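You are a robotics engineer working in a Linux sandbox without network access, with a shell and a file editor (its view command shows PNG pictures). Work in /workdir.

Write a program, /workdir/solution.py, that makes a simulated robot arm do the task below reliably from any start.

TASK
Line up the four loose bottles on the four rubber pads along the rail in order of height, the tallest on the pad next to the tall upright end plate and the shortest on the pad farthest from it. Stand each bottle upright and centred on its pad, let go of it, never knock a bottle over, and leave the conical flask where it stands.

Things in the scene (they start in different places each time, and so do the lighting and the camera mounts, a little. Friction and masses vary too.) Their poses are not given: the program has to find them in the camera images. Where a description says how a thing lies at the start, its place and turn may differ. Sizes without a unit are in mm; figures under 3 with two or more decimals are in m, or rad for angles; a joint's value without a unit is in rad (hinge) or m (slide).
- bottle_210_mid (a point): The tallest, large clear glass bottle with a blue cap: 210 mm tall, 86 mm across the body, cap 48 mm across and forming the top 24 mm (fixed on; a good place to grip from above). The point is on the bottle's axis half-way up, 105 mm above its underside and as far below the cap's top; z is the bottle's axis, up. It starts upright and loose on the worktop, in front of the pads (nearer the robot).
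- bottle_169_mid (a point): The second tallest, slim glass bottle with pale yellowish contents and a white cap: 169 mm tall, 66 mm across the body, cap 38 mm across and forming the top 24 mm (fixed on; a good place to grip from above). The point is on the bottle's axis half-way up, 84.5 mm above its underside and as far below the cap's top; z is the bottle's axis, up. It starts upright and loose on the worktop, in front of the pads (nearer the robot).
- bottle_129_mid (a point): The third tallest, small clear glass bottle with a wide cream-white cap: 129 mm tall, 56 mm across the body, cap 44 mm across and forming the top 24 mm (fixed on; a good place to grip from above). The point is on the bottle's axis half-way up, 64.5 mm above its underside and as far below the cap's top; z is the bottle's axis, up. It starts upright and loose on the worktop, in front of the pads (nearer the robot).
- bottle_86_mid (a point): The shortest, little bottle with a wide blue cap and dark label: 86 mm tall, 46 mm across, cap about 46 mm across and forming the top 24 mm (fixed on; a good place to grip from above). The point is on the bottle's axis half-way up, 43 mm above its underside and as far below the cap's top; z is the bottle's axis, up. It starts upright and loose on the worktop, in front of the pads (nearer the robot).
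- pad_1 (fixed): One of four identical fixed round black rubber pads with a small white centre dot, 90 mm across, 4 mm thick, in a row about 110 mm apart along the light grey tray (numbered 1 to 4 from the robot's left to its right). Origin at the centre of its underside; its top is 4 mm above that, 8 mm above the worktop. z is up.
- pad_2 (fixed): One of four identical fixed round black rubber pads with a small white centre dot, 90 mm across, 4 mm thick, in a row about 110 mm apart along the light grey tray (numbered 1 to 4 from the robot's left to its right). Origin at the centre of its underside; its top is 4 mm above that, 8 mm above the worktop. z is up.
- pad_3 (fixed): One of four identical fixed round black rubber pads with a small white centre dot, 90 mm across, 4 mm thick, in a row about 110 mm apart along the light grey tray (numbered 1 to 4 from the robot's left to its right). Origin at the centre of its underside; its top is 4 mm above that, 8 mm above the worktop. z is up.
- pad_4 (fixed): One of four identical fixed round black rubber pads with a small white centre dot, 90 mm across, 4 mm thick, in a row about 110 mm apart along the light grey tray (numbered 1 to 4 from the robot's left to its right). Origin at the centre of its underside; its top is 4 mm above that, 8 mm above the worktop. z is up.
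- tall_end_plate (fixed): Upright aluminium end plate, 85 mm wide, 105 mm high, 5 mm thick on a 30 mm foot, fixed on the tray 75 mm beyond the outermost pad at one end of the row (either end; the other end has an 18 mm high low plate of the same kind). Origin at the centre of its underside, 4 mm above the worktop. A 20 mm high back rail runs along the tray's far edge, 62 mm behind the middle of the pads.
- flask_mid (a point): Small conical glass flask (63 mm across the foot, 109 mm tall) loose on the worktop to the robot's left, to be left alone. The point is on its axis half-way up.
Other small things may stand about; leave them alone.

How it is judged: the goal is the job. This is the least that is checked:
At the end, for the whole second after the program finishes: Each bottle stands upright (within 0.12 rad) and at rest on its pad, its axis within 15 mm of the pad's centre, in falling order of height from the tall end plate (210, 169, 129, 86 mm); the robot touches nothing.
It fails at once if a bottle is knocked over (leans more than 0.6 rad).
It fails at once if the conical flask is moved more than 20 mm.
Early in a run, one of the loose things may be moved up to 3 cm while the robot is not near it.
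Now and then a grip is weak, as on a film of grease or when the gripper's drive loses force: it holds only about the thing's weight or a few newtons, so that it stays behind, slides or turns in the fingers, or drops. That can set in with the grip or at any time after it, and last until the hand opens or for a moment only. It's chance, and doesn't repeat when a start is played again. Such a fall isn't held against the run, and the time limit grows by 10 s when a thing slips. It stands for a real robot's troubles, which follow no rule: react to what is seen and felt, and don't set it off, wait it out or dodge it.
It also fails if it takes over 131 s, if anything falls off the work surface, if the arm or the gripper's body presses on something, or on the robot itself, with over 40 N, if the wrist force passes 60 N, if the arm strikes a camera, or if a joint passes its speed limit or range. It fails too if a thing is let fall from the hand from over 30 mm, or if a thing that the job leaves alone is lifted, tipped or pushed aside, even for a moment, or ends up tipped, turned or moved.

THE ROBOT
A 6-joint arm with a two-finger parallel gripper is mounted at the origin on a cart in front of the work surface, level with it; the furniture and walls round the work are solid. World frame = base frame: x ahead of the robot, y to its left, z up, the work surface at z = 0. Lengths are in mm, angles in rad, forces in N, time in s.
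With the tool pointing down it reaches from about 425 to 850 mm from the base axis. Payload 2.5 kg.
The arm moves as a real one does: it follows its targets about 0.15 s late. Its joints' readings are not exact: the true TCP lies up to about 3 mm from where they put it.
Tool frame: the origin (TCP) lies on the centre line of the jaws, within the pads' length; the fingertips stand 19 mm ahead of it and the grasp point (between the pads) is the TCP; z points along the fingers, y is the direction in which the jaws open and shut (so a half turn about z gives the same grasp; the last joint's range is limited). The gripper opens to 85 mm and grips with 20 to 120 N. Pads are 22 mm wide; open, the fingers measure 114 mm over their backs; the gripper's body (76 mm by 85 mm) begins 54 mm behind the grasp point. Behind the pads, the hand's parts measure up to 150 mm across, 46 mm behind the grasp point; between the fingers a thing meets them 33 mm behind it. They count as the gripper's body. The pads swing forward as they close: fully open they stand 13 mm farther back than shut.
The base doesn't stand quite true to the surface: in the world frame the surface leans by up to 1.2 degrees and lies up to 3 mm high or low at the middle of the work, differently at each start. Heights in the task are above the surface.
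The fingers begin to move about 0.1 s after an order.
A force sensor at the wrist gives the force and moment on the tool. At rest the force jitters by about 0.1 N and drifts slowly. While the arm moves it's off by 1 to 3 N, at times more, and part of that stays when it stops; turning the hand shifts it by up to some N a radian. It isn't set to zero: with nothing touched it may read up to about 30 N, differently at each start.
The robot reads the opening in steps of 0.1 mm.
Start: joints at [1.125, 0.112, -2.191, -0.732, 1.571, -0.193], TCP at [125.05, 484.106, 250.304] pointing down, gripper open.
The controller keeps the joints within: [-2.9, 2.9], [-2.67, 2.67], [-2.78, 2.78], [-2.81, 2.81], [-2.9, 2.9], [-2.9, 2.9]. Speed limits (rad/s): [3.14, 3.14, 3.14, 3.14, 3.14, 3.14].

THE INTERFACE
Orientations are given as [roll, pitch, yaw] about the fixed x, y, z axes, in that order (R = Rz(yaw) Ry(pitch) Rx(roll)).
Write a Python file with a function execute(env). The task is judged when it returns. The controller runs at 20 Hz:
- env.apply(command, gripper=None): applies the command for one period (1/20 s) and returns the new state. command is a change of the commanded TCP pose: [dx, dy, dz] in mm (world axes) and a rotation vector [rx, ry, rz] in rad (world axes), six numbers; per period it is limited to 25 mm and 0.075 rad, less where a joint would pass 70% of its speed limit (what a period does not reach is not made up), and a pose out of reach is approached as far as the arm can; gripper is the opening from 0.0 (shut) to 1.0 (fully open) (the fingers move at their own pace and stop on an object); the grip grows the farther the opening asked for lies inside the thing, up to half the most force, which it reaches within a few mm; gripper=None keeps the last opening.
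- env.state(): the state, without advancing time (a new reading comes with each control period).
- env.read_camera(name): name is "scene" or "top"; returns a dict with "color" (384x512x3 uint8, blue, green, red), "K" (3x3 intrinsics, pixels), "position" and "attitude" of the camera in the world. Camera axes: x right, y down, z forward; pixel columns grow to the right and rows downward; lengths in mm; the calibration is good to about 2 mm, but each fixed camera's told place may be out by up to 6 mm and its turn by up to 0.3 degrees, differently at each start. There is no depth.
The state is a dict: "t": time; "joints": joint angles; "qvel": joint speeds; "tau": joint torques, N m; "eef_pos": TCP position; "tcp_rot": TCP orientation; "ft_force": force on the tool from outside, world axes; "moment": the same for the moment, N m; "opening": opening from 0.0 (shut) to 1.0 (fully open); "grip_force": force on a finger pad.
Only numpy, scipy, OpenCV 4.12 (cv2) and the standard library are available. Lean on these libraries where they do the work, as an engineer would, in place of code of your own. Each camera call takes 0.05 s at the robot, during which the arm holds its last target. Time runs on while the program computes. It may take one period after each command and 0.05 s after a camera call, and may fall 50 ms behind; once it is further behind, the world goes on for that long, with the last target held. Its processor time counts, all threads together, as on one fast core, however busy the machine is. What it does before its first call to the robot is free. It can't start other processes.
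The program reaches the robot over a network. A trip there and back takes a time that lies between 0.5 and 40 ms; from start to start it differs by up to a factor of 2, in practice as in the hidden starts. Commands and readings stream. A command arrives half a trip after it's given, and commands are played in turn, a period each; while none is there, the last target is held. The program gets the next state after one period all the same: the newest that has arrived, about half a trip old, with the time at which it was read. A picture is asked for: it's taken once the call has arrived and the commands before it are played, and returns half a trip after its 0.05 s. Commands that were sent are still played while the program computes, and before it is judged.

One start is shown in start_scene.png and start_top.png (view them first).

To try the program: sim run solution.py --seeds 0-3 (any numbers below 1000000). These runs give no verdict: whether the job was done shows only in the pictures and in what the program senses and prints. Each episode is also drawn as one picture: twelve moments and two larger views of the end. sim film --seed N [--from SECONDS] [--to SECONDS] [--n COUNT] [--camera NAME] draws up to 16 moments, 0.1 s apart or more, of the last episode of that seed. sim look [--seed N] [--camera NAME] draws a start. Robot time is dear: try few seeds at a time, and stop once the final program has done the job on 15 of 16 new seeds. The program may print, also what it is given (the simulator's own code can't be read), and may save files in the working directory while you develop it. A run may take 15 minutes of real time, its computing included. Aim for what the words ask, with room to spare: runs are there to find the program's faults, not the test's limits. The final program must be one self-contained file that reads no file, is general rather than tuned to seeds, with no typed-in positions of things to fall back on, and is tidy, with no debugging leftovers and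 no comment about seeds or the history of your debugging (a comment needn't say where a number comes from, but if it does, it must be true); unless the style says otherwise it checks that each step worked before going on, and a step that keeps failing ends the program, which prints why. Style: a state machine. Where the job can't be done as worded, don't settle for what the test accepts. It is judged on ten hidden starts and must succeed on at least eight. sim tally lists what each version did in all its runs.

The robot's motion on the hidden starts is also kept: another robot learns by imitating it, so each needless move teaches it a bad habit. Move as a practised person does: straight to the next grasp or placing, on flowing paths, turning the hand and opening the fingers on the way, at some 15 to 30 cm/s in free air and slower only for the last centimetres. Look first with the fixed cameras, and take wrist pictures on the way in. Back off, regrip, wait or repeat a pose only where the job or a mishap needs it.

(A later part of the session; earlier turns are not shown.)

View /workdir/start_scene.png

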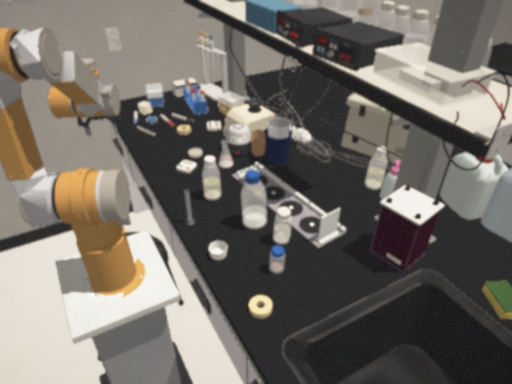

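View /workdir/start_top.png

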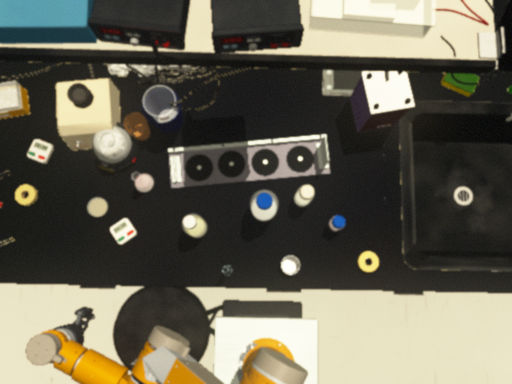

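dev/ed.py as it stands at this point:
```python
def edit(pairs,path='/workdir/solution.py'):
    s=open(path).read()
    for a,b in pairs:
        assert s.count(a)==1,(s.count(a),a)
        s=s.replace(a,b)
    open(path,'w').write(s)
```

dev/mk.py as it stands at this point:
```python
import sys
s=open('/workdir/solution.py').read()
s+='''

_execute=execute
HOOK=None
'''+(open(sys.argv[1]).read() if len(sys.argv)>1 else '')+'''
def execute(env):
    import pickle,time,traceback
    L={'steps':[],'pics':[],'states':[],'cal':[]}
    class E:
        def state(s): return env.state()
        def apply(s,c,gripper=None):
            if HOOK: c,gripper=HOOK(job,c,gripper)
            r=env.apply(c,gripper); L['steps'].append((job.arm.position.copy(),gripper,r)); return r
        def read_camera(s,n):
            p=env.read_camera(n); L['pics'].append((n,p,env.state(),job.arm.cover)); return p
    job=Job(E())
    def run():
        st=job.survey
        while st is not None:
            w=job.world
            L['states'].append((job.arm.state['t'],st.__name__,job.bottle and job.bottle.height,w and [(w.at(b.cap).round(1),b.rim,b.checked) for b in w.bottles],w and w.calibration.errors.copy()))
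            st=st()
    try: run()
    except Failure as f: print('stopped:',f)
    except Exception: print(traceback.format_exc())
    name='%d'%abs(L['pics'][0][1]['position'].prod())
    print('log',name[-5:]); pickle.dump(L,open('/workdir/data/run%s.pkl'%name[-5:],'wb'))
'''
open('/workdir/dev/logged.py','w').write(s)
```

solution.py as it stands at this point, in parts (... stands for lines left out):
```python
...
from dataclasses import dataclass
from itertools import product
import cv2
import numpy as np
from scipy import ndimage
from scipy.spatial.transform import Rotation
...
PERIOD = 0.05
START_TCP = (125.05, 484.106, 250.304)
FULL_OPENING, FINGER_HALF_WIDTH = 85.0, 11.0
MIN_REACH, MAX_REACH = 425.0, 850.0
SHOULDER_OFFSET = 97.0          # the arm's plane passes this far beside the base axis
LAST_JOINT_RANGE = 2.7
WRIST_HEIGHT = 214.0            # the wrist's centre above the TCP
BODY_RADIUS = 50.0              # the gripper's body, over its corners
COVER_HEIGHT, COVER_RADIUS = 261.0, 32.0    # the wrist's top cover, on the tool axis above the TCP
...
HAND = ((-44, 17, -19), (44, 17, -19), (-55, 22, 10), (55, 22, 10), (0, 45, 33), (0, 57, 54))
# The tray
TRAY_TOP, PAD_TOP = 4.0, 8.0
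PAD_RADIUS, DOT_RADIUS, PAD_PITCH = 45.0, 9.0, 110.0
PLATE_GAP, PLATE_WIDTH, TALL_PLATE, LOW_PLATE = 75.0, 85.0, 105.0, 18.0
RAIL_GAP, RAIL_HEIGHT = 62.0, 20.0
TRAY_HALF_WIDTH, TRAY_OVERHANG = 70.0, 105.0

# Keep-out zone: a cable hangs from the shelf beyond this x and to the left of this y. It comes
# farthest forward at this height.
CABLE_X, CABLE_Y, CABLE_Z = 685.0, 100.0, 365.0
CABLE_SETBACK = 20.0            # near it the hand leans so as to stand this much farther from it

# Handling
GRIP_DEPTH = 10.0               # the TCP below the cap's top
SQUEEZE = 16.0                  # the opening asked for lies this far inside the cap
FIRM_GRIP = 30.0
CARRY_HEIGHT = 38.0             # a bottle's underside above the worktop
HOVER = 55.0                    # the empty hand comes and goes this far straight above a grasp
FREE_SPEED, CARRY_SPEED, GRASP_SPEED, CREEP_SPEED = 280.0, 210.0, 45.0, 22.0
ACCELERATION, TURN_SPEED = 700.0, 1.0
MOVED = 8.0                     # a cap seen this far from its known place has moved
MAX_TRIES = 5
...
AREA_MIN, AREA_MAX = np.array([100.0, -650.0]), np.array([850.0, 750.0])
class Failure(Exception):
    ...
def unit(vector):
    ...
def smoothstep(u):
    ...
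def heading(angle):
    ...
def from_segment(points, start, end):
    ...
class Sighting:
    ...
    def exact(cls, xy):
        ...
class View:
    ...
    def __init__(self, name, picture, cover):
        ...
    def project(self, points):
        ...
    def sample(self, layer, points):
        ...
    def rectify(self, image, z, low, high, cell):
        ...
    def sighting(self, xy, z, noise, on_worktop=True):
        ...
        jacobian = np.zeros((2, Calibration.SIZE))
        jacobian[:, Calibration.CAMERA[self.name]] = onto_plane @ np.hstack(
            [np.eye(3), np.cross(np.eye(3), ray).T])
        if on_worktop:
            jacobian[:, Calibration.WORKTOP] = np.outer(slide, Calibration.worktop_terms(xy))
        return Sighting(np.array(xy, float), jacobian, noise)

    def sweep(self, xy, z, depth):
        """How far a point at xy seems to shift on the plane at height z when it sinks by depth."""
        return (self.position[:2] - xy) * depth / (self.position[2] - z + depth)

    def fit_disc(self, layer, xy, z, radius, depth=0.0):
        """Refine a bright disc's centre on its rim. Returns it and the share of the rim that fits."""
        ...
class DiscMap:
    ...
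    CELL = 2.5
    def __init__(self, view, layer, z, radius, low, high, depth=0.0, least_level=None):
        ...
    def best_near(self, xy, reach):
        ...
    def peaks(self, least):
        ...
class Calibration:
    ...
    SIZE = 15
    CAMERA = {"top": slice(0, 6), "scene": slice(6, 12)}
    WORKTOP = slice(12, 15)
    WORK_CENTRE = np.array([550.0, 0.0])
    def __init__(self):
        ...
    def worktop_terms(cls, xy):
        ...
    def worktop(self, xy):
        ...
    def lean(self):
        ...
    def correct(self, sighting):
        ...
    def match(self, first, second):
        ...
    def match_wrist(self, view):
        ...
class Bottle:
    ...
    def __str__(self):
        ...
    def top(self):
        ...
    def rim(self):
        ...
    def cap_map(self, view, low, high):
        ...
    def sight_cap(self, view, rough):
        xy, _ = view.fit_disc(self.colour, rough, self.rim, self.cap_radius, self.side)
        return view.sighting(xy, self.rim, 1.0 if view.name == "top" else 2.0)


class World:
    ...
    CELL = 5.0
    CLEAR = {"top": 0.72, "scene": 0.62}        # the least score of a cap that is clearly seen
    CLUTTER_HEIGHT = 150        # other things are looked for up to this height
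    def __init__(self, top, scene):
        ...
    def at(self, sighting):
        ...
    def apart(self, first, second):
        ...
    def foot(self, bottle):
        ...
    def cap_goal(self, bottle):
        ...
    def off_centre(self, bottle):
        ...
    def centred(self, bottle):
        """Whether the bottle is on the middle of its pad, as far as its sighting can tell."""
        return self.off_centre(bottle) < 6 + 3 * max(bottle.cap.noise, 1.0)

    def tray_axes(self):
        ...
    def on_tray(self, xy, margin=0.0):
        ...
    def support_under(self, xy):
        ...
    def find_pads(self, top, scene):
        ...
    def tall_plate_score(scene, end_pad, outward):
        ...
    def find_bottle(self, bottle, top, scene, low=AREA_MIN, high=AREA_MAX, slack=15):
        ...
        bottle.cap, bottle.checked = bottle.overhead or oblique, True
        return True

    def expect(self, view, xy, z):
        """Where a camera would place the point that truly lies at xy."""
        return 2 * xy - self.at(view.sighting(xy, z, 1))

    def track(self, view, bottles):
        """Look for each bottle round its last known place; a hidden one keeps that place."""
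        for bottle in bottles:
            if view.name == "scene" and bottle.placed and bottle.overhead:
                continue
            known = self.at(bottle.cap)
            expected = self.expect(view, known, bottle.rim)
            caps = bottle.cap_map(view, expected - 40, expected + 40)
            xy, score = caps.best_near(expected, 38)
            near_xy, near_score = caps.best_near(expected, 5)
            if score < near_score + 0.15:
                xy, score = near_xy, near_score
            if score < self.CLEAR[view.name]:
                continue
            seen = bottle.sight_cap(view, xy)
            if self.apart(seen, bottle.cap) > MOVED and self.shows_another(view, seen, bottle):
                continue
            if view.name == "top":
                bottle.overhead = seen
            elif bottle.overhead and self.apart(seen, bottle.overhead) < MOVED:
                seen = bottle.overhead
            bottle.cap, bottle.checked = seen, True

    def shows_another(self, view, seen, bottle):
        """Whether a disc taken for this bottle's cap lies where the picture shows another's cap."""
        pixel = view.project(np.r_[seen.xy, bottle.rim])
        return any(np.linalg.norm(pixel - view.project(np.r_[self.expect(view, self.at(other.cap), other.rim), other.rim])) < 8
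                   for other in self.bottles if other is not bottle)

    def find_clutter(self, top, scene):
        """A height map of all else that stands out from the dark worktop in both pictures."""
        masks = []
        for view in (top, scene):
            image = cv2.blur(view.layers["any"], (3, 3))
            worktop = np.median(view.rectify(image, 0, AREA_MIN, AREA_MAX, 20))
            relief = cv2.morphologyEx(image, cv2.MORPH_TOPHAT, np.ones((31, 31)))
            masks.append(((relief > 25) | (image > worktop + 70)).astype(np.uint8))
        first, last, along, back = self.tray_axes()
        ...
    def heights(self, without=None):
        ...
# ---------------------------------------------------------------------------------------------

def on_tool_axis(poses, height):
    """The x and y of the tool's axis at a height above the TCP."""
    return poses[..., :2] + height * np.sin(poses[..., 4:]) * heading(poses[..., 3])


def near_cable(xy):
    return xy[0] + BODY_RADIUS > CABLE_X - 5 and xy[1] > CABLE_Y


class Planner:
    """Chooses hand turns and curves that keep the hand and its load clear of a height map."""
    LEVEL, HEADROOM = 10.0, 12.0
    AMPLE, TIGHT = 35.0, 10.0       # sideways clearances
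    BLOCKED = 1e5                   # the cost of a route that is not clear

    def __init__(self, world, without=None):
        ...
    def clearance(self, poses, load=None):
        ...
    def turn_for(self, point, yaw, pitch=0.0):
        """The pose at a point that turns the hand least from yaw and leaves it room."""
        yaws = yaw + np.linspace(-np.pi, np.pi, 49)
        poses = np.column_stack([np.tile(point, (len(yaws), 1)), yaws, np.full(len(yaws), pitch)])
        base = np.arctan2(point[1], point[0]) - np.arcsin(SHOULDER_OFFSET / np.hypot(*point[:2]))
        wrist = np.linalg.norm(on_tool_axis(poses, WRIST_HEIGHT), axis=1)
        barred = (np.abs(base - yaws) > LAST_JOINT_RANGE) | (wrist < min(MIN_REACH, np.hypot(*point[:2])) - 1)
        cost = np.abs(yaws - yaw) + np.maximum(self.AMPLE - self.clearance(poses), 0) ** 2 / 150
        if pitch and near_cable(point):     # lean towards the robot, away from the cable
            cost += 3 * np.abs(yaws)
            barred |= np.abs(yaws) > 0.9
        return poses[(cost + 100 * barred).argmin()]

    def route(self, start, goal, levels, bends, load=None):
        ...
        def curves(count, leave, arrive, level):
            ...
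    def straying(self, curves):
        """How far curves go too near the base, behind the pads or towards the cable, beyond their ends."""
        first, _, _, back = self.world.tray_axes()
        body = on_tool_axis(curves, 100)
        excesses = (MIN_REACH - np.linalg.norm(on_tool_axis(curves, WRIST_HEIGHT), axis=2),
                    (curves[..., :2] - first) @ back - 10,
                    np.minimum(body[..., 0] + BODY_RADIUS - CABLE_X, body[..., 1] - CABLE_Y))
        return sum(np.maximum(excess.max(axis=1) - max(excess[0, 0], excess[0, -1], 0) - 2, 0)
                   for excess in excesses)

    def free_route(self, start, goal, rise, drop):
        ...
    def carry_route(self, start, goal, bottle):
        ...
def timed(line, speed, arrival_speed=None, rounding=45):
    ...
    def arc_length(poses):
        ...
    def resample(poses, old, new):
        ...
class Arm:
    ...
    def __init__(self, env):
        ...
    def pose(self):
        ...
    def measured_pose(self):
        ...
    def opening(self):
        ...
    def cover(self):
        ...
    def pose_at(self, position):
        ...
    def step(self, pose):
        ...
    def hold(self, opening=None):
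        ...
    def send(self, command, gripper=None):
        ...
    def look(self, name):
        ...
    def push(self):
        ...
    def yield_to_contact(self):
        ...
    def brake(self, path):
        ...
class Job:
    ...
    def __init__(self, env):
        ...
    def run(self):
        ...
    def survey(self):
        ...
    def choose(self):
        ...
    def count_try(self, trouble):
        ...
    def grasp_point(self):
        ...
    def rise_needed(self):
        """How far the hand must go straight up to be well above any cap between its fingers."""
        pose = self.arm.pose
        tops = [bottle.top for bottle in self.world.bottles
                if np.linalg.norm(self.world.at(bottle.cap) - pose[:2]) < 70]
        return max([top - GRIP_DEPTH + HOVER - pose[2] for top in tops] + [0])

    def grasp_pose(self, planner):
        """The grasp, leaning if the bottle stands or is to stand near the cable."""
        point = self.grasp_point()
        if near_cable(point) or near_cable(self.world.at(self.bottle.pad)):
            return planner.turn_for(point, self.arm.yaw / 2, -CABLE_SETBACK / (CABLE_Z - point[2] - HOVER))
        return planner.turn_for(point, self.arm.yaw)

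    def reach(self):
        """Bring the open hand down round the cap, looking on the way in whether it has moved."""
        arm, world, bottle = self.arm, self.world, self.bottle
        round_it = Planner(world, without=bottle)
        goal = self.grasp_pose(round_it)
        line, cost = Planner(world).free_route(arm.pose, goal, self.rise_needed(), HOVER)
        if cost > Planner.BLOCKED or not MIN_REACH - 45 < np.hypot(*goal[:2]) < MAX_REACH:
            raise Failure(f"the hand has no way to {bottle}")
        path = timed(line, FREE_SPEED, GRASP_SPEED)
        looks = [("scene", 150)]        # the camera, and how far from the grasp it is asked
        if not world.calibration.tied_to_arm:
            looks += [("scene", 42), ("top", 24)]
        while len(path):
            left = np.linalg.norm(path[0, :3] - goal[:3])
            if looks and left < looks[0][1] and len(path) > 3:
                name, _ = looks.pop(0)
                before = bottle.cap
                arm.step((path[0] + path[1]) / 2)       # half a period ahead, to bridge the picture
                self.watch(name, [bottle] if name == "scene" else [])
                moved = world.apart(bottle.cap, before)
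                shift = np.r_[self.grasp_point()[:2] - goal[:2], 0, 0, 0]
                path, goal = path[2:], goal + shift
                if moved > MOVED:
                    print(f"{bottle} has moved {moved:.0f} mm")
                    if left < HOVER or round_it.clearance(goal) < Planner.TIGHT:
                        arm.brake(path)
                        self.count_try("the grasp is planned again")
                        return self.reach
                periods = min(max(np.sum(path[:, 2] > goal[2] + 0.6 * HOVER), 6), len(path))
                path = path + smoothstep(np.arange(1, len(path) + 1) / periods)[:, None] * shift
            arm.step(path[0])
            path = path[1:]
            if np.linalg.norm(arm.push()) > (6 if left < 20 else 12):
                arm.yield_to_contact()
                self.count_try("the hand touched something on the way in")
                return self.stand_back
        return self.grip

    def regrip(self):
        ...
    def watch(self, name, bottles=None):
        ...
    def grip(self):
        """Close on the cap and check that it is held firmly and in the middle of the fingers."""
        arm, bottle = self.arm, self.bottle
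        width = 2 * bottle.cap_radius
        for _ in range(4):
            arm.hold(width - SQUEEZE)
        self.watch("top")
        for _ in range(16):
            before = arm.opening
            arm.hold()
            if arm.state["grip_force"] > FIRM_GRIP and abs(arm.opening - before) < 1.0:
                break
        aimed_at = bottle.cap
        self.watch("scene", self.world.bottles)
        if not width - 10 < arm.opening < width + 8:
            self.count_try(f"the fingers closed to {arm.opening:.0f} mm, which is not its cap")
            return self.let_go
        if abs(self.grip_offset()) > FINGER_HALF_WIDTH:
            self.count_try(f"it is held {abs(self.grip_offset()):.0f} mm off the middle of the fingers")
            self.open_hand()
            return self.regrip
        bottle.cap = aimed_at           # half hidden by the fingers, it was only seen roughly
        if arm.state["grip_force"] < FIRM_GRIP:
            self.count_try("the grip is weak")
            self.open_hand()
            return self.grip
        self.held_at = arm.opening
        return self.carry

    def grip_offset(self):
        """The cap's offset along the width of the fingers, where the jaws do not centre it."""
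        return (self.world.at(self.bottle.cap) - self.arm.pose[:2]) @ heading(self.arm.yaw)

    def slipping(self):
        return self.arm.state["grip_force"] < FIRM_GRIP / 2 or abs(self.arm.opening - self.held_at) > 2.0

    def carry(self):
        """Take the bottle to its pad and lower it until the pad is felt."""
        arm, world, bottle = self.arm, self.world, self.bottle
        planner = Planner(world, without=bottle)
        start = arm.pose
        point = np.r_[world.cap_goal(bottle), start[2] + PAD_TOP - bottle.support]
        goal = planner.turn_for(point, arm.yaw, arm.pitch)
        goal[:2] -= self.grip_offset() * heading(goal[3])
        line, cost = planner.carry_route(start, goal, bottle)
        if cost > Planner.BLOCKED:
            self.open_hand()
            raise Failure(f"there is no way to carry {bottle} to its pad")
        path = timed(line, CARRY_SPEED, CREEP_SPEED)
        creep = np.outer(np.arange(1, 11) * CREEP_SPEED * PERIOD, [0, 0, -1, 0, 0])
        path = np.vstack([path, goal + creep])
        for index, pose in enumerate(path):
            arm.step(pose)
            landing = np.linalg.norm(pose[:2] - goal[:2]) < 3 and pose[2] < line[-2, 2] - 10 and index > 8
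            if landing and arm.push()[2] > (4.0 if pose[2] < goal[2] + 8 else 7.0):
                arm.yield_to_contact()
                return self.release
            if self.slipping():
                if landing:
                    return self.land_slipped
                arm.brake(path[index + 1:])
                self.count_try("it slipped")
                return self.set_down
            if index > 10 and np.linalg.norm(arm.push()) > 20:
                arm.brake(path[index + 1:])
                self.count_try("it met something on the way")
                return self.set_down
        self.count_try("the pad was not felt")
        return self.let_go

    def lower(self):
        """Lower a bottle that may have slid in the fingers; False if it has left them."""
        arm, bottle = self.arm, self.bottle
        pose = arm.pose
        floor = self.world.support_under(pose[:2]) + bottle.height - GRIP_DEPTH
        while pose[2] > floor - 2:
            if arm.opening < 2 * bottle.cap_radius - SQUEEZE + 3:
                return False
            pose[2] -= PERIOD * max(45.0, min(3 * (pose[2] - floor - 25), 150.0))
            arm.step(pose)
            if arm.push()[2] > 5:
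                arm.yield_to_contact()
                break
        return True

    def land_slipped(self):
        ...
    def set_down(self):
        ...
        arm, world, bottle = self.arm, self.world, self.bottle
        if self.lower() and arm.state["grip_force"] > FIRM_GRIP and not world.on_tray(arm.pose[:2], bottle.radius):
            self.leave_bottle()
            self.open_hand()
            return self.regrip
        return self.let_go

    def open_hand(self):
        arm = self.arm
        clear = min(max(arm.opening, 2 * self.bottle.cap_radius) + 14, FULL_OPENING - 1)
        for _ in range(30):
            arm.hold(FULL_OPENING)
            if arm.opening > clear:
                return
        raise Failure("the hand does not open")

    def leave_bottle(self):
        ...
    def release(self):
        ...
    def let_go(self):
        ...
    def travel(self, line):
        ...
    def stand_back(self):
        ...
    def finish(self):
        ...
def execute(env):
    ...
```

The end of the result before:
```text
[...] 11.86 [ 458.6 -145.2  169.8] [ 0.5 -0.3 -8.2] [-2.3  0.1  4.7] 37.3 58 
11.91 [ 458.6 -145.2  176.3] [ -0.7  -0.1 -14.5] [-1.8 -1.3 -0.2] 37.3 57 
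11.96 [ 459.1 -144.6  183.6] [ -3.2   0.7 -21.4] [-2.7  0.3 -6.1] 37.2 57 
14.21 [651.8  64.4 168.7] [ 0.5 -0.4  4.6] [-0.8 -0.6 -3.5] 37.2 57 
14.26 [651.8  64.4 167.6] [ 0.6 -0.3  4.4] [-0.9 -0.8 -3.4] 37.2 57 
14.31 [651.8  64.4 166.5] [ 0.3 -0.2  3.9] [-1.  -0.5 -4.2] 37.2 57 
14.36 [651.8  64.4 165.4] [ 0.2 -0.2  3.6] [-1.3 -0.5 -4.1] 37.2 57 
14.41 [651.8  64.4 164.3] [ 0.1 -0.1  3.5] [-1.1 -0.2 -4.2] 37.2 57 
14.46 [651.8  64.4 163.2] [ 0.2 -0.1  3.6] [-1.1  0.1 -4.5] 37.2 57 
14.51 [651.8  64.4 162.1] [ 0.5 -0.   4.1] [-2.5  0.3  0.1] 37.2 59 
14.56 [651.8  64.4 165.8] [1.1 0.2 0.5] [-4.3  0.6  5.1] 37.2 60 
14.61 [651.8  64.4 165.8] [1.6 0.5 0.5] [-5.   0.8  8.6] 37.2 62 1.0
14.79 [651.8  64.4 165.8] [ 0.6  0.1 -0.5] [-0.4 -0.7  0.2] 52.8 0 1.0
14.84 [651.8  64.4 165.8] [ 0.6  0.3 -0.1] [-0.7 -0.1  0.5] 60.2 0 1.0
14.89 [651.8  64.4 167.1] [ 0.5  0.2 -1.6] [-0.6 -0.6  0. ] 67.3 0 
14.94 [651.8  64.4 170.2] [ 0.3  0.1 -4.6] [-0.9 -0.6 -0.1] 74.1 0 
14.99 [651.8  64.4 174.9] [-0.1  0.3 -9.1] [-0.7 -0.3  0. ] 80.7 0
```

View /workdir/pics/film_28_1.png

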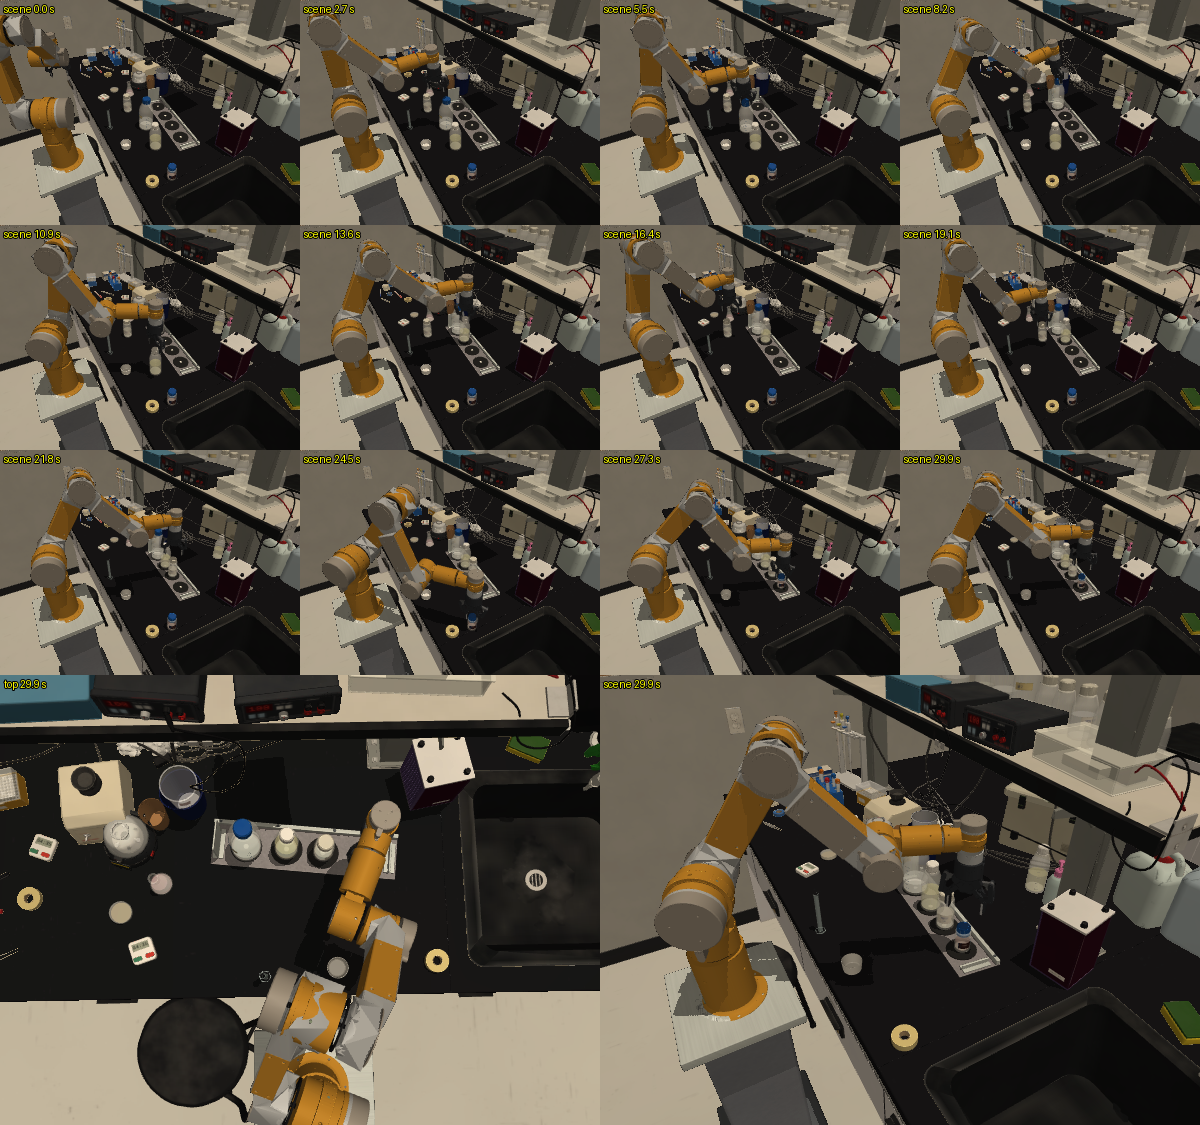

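```bash
cd /workdir/dev; cat > e4.py <<'E'
from ed import edit
s=open('/workdir/solution.py').read()
def between(a,b): i=s.index(a); return s[i:s.index(b,i)]
edit([
(between("# Keep-out zone","CABLE_SETBACK"),"""# Keep-out zone: a cable hangs from the shelf beyond this x, at about this height. To the right of
# this y it falls back.
CABLE_X, CABLE_Y, CABLE_Z = 685.0, 140.0, 365.0
"""),
(between("def near_cable(","class Planner:"),'''def cable_overlap(xy):
    """How far the gripper's body would reach into the keep-out zone with its axis at xy."""
    return xy[..., 0] + BODY_RADIUS - CABLE_X - np.maximum(CABLE_Y - xy[..., 1], 0)


'''),
("if pitch and near_cable(point):     #","if pitch and cable_overlap(point) > 0:      #"),
("        body = on_tool_axis(curves, 100)\n",""),
("np.minimum(body[..., 0] + BODY_RADIUS - CABLE_X, body[..., 1] - CABLE_Y))","cable_overlap(on_tool_axis(curves, 100)))"),
(between("    def grasp_pose(","    def reach("),'''    def grasp_pose(self, planner):
        """The grasp: already turned for the pad, and leaning if either place is near the cable."""
        point = self.grasp_point()
        at_pad = np.r_[self.world.cap_goal(self.bottle), PAD_TOP + self.bottle.height - GRIP_DEPTH]
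        pitch = 0.0
        if max(cable_overlap(point), cable_overlap(at_pad)) > 0:
            pitch = -CABLE_SETBACK / (CABLE_Z - point[2] - HOVER)
        return planner.turn_for(point, planner.turn_for(at_pad, self.arm.yaw, pitch)[3], pitch)

'''),
("""        return view.sighting(xy, self.rim, 1.0 if view.name == "top" else 2.0)
""","""        oblique_noise = {"blue": 3.0, "white": 1.7}[self.colour]
        return view.sighting(xy, self.rim, 1.0 if view.name == "top" else oblique_noise)
"""),
("< 6 + 3 * max(bottle.cap.noise, 1.0)","< (9 if bottle.cap is bottle.overhead else 12)"),
(between("    def track(","    def shows_another"),'''    def track(self, view, bottles):
        """Look for each bottle round its last known place; a hidden one keeps that place."""
        for bottle in bottles:
            seen = self.sight_again(view, bottle)
            if seen is None:
                continue
            if view.name == "top":
                bottle.overhead = seen
            elif bottle.overhead and self.apart(seen, bottle.overhead) < MOVED * (1.5 if bottle.placed else 1):
                seen = bottle.overhead
            bottle.cap, bottle.checked = seen, True

    def sight_again(self, view, bottle):
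        known = self.at(bottle.cap)
        # A white cap is easily mistaken when it is in the hand's shadow or partly hidden.
        doubtful = bottle.colour == "white"
        if doubtful and view.hand_distance(np.r_[known, bottle.top]) < 85:
            return None
        expected = self.expect(view, known, bottle.rim)
        caps = bottle.cap_map(view, expected - 40, expected + 40)
        xy, score = caps.best_near(expected, 38)
        near_xy, near_score = caps.best_near(expected, 5)
        if score < near_score + 0.12:
            xy, score = near_xy, near_score
        if score < self.CLEAR[view.name]:
            return None
        seen = bottle.sight_cap(view, xy)
        if self.apart(seen, bottle.cap) > MOVED and (
                doubtful and score < 0.72 or self.shows_another(view, seen, bottle)):
            return None
        return seen

'''),
("    def sweep(self",'''    def hand_distance(self, point):
        """How near the hand's axis comes to the line of sight to a point."""
        axis = self.cover - np.outer(np.linspace(0, COVER_HEIGHT, 10), [0, 0, 1])
        return np.linalg.norm(from_segment(axis, self.position, point), axis=1).min()

    def sweep(self'''),
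("""        if abs(self.grip_offset()) > FINGER_HALF_WIDTH:
            self.count_try(f"it is held {abs(self.grip_offset()):.0f} mm off the middle of the fingers")
""","""        sideways = abs((self.world.at(bottle.cap) - arm.pose[:2]) @ heading(arm.yaw))
        if sideways > FINGER_HALF_WIDTH:
            self.count_try(f"it is held {sideways:.0f} mm off the middle of the fingers")
"""),
(between("    def grip_offset(","    def slipping("),""),
("        goal[:2] -= self.grip_offset() * heading(goal[3])\n",""),
("""        if cost > Planner.BLOCKED:
            self.open_hand()
            raise Failure(f"there is no way to carry {bottle} to its pad")
""","""        crowded = planner.clearance(goal, bottle) < Planner.TIGHT and any(
            other.placed and not world.centred(other) for other in world.bottles)
        if crowded or cost > Planner.BLOCKED:
            self.open_hand()
            self.count_try("the way to its pad is not clear")
            return self.choose
"""),
(between("    def lower(self):","    def open_hand("),'''    def lower(self, xy):
        """Lower a bottle that may have slid in the fingers onto a spot; False if it has left them."""
        arm, bottle = self.arm, self.bottle
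        pose = arm.pose
        floor = self.world.support_under(xy) + bottle.height - GRIP_DEPTH
        while pose[2] > floor - 2:
            if arm.opening < 2 * bottle.cap_radius - SQUEEZE + 3:
                return False
            pose[:2] += np.clip(xy - pose[:2], -3, 3)
            pose[2] -= PERIOD * np.clip(3 * (pose[2] - floor - 25), 40, 150)
            arm.step(pose)
            if arm.push()[2] > 5:
                arm.yield_to_contact()
                break
        return True

    def land_slipped(self):
        """The grip gave way just above the pad: finish the descent."""
        self.count_try("it slipped above its pad")
        return self.release if self.lower(self.arm.pose[:2]) else self.let_go

    def set_down(self):
        """Stand a slipping bottle down, and grip it afresh if it is sure to be under the hand."""
        arm, world, bottle = self.arm, self.world, self.bottle
        origin, here = world.at(bottle.cap), arm.pose[:2]
        if np.linalg.norm(here - origin) < 12:
            self.lower(origin)
        elif self.lower(here) and arm.state["grip_force"] > FIRM_GRIP and not world.on_tray(here, bottle.radius):
            self.leave_bottle()
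        else:
            return self.let_go
        self.open_hand()
        return self.regrip

'''),
])
E
python3 e4.py; sed -i 's/\],0)/],np.zeros(3))/g' off.py; python3 off.py | sed 's/ [0-9]*+[0-9]*ms//g' | grep -e 'p-0' -e BAD -e Err; python3 -c "
import sys;sys.path.insert(0,'..')
import solution as S,numpy as np
for d in (0,.01,1,5,20): print(len(S.timed(np.array([[500,0,100,1,0.],[500,0,100-d,1,0]]),280,45)))
"; cd ..; python3 dev/mk.py; sim run dev/logged.py --seeds 3-6
```

```text
     | y0.0/0.0 p-0.18 cl99/99 lift38 room11 3.2+2.2s | y0.9/0.9 p0.00 cl99/30 lift38 room19 2.9+2.5s | y0.9/0.9 p0.00 cl96/26 lift38 room27 2.5+2.8s | y0.7/0.7 p0.00 cl31/35 lift38 room32 2.8+2.7s
     | y0.0/0.0 p-0.18 cl87/99 lift38 room8 3.1+2.1s | y0.9/0.9 p0.00 cl51/25 lift38 room25 2.5+2.3s | y0.9/0.9 p0.00 cl76/35 lift38 room34 2.4+1.9s | y0.1/0.9 p0.00 cl36/33 lift38 room36 2.6+2.4s
     | y1.3/1.3 p0.00 cl99/99 lift38 room14 2.9+2.8s | y1.3/1.3 p0.00 cl99/21 lift38 room27 2.9+2.5s | y1.3/1.3 p0.00 cl33/30 lift38 room27 2.4+2.6s | y0.8/0.8 p-0.09 cl66/25 lift38 room25 3.6+4.2s
     | y1.3/1.3 p0.00 cl99/99 lift38 room17 4.0+2.2s | y1.3/1.3 p0.00 cl99/15 lift38 room27 2.4+1.9s | y1.3/1.3 p0.00 cl67/40 lift38 room24 2.7+2.4s | y-0.8/-0.8 p-0.09 cl99/29 lift38 room31 3.7+1.9s
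     | y0.0/0.0 p-0.18 cl38/99 lift38 room12 3.6+2.7s | y0.8/0.8 p0.00 cl99/17 lift38 room17 2.5+2.0s | y0.9/0.9 p0.00 cl83/35 lift38 room31 2.4+2.6s | y1.3/1.3 p0.00 cl36/38 lift38 room33 2.5+2.2s
     | y1.3/1.3 p0.00 cl99/99 lift38 room17 2.8+2.7s | y1.3/1.3 p0.00 cl75/26 lift38 room23 3.0+2.9s | y1.3/1.3 p0.00 cl51/25 lift123 room28 3.0+4.0s | y0.4/0.4 p-0.09 cl75/28 lift38 room22 2.8+3.0s
1
1
1
3
10
seed 3: ran (34.73 s, 0.28 s of it while the program computed)
  peaks (forces smoothed over 0.04 s; joint_speed as a share of its limit): {'wrist_N': 22.06, 'joint_speed': 0.29}
  printed:
    the 169 mm bottle: it slipped (t = 10.6 s)
    the 210 mm bottle: it stands 20 mm off its pad's centre (t = 16.1 s)
    done; the bottles are seen 3.7, 2.0, 1.1, 4.9 mm off their pads' centres
    log 48902
seed 4: ran (36.52 s, 0.3 s of it while the program computed)
  peaks (forces smoothed over 0.04 s; joint_speed as a share of its limit): {'wrist_N': 22.85, 'joint_speed': 0.31}
  printed:
    the 210 mm bottle: the grip is weak (t = 3.9 s)
    the 210 mm bottle: the fingers closed to 38 mm, which is not its cap (t = 4.7 s)
    done; the bottles are seen 2.1, 2.4, 3.0, 6.6 mm off their pads' centres
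    log 35223
seed 5: ran (26.91 s, 0.3 s of it while the program computed)
  peaks (forces smoothed over 0.04 s; joint_speed as a share of its limit): {'wrist_N': 21.92, 'joint_speed': 0.3}
  printed:
    done; the bottles are seen 1.9, 1.8, 2.0, 2.6 mm off their pads' centres
    log 36085
seed 6: ran (32.78 s, 0.29 s of it while the program computed)
  peaks (forces smoothed over 0.04 s; joint_speed as a share of its limit): {'wrist_N': 25.31, 'joint_speed': 0.31}
  printed:
    the 210 mm bottle: it is held 13 mm off the middle of the fingers (t = 4.6 s)
    done; the bottles are seen 7.1, 2.1, 4.5, 3.7 mm off their pads' centres
    log 94791
seed 3 drawn, picture: /workdir/pics/film_32_3.png
seed 4 drawn, picture: /workdir/pics/film_32_4.png
seed 5 drawn, picture: /workdir/pics/film_32_5.png
seed 6 drawn, picture: /workdir/pics/film_32_6.png
4 run
```

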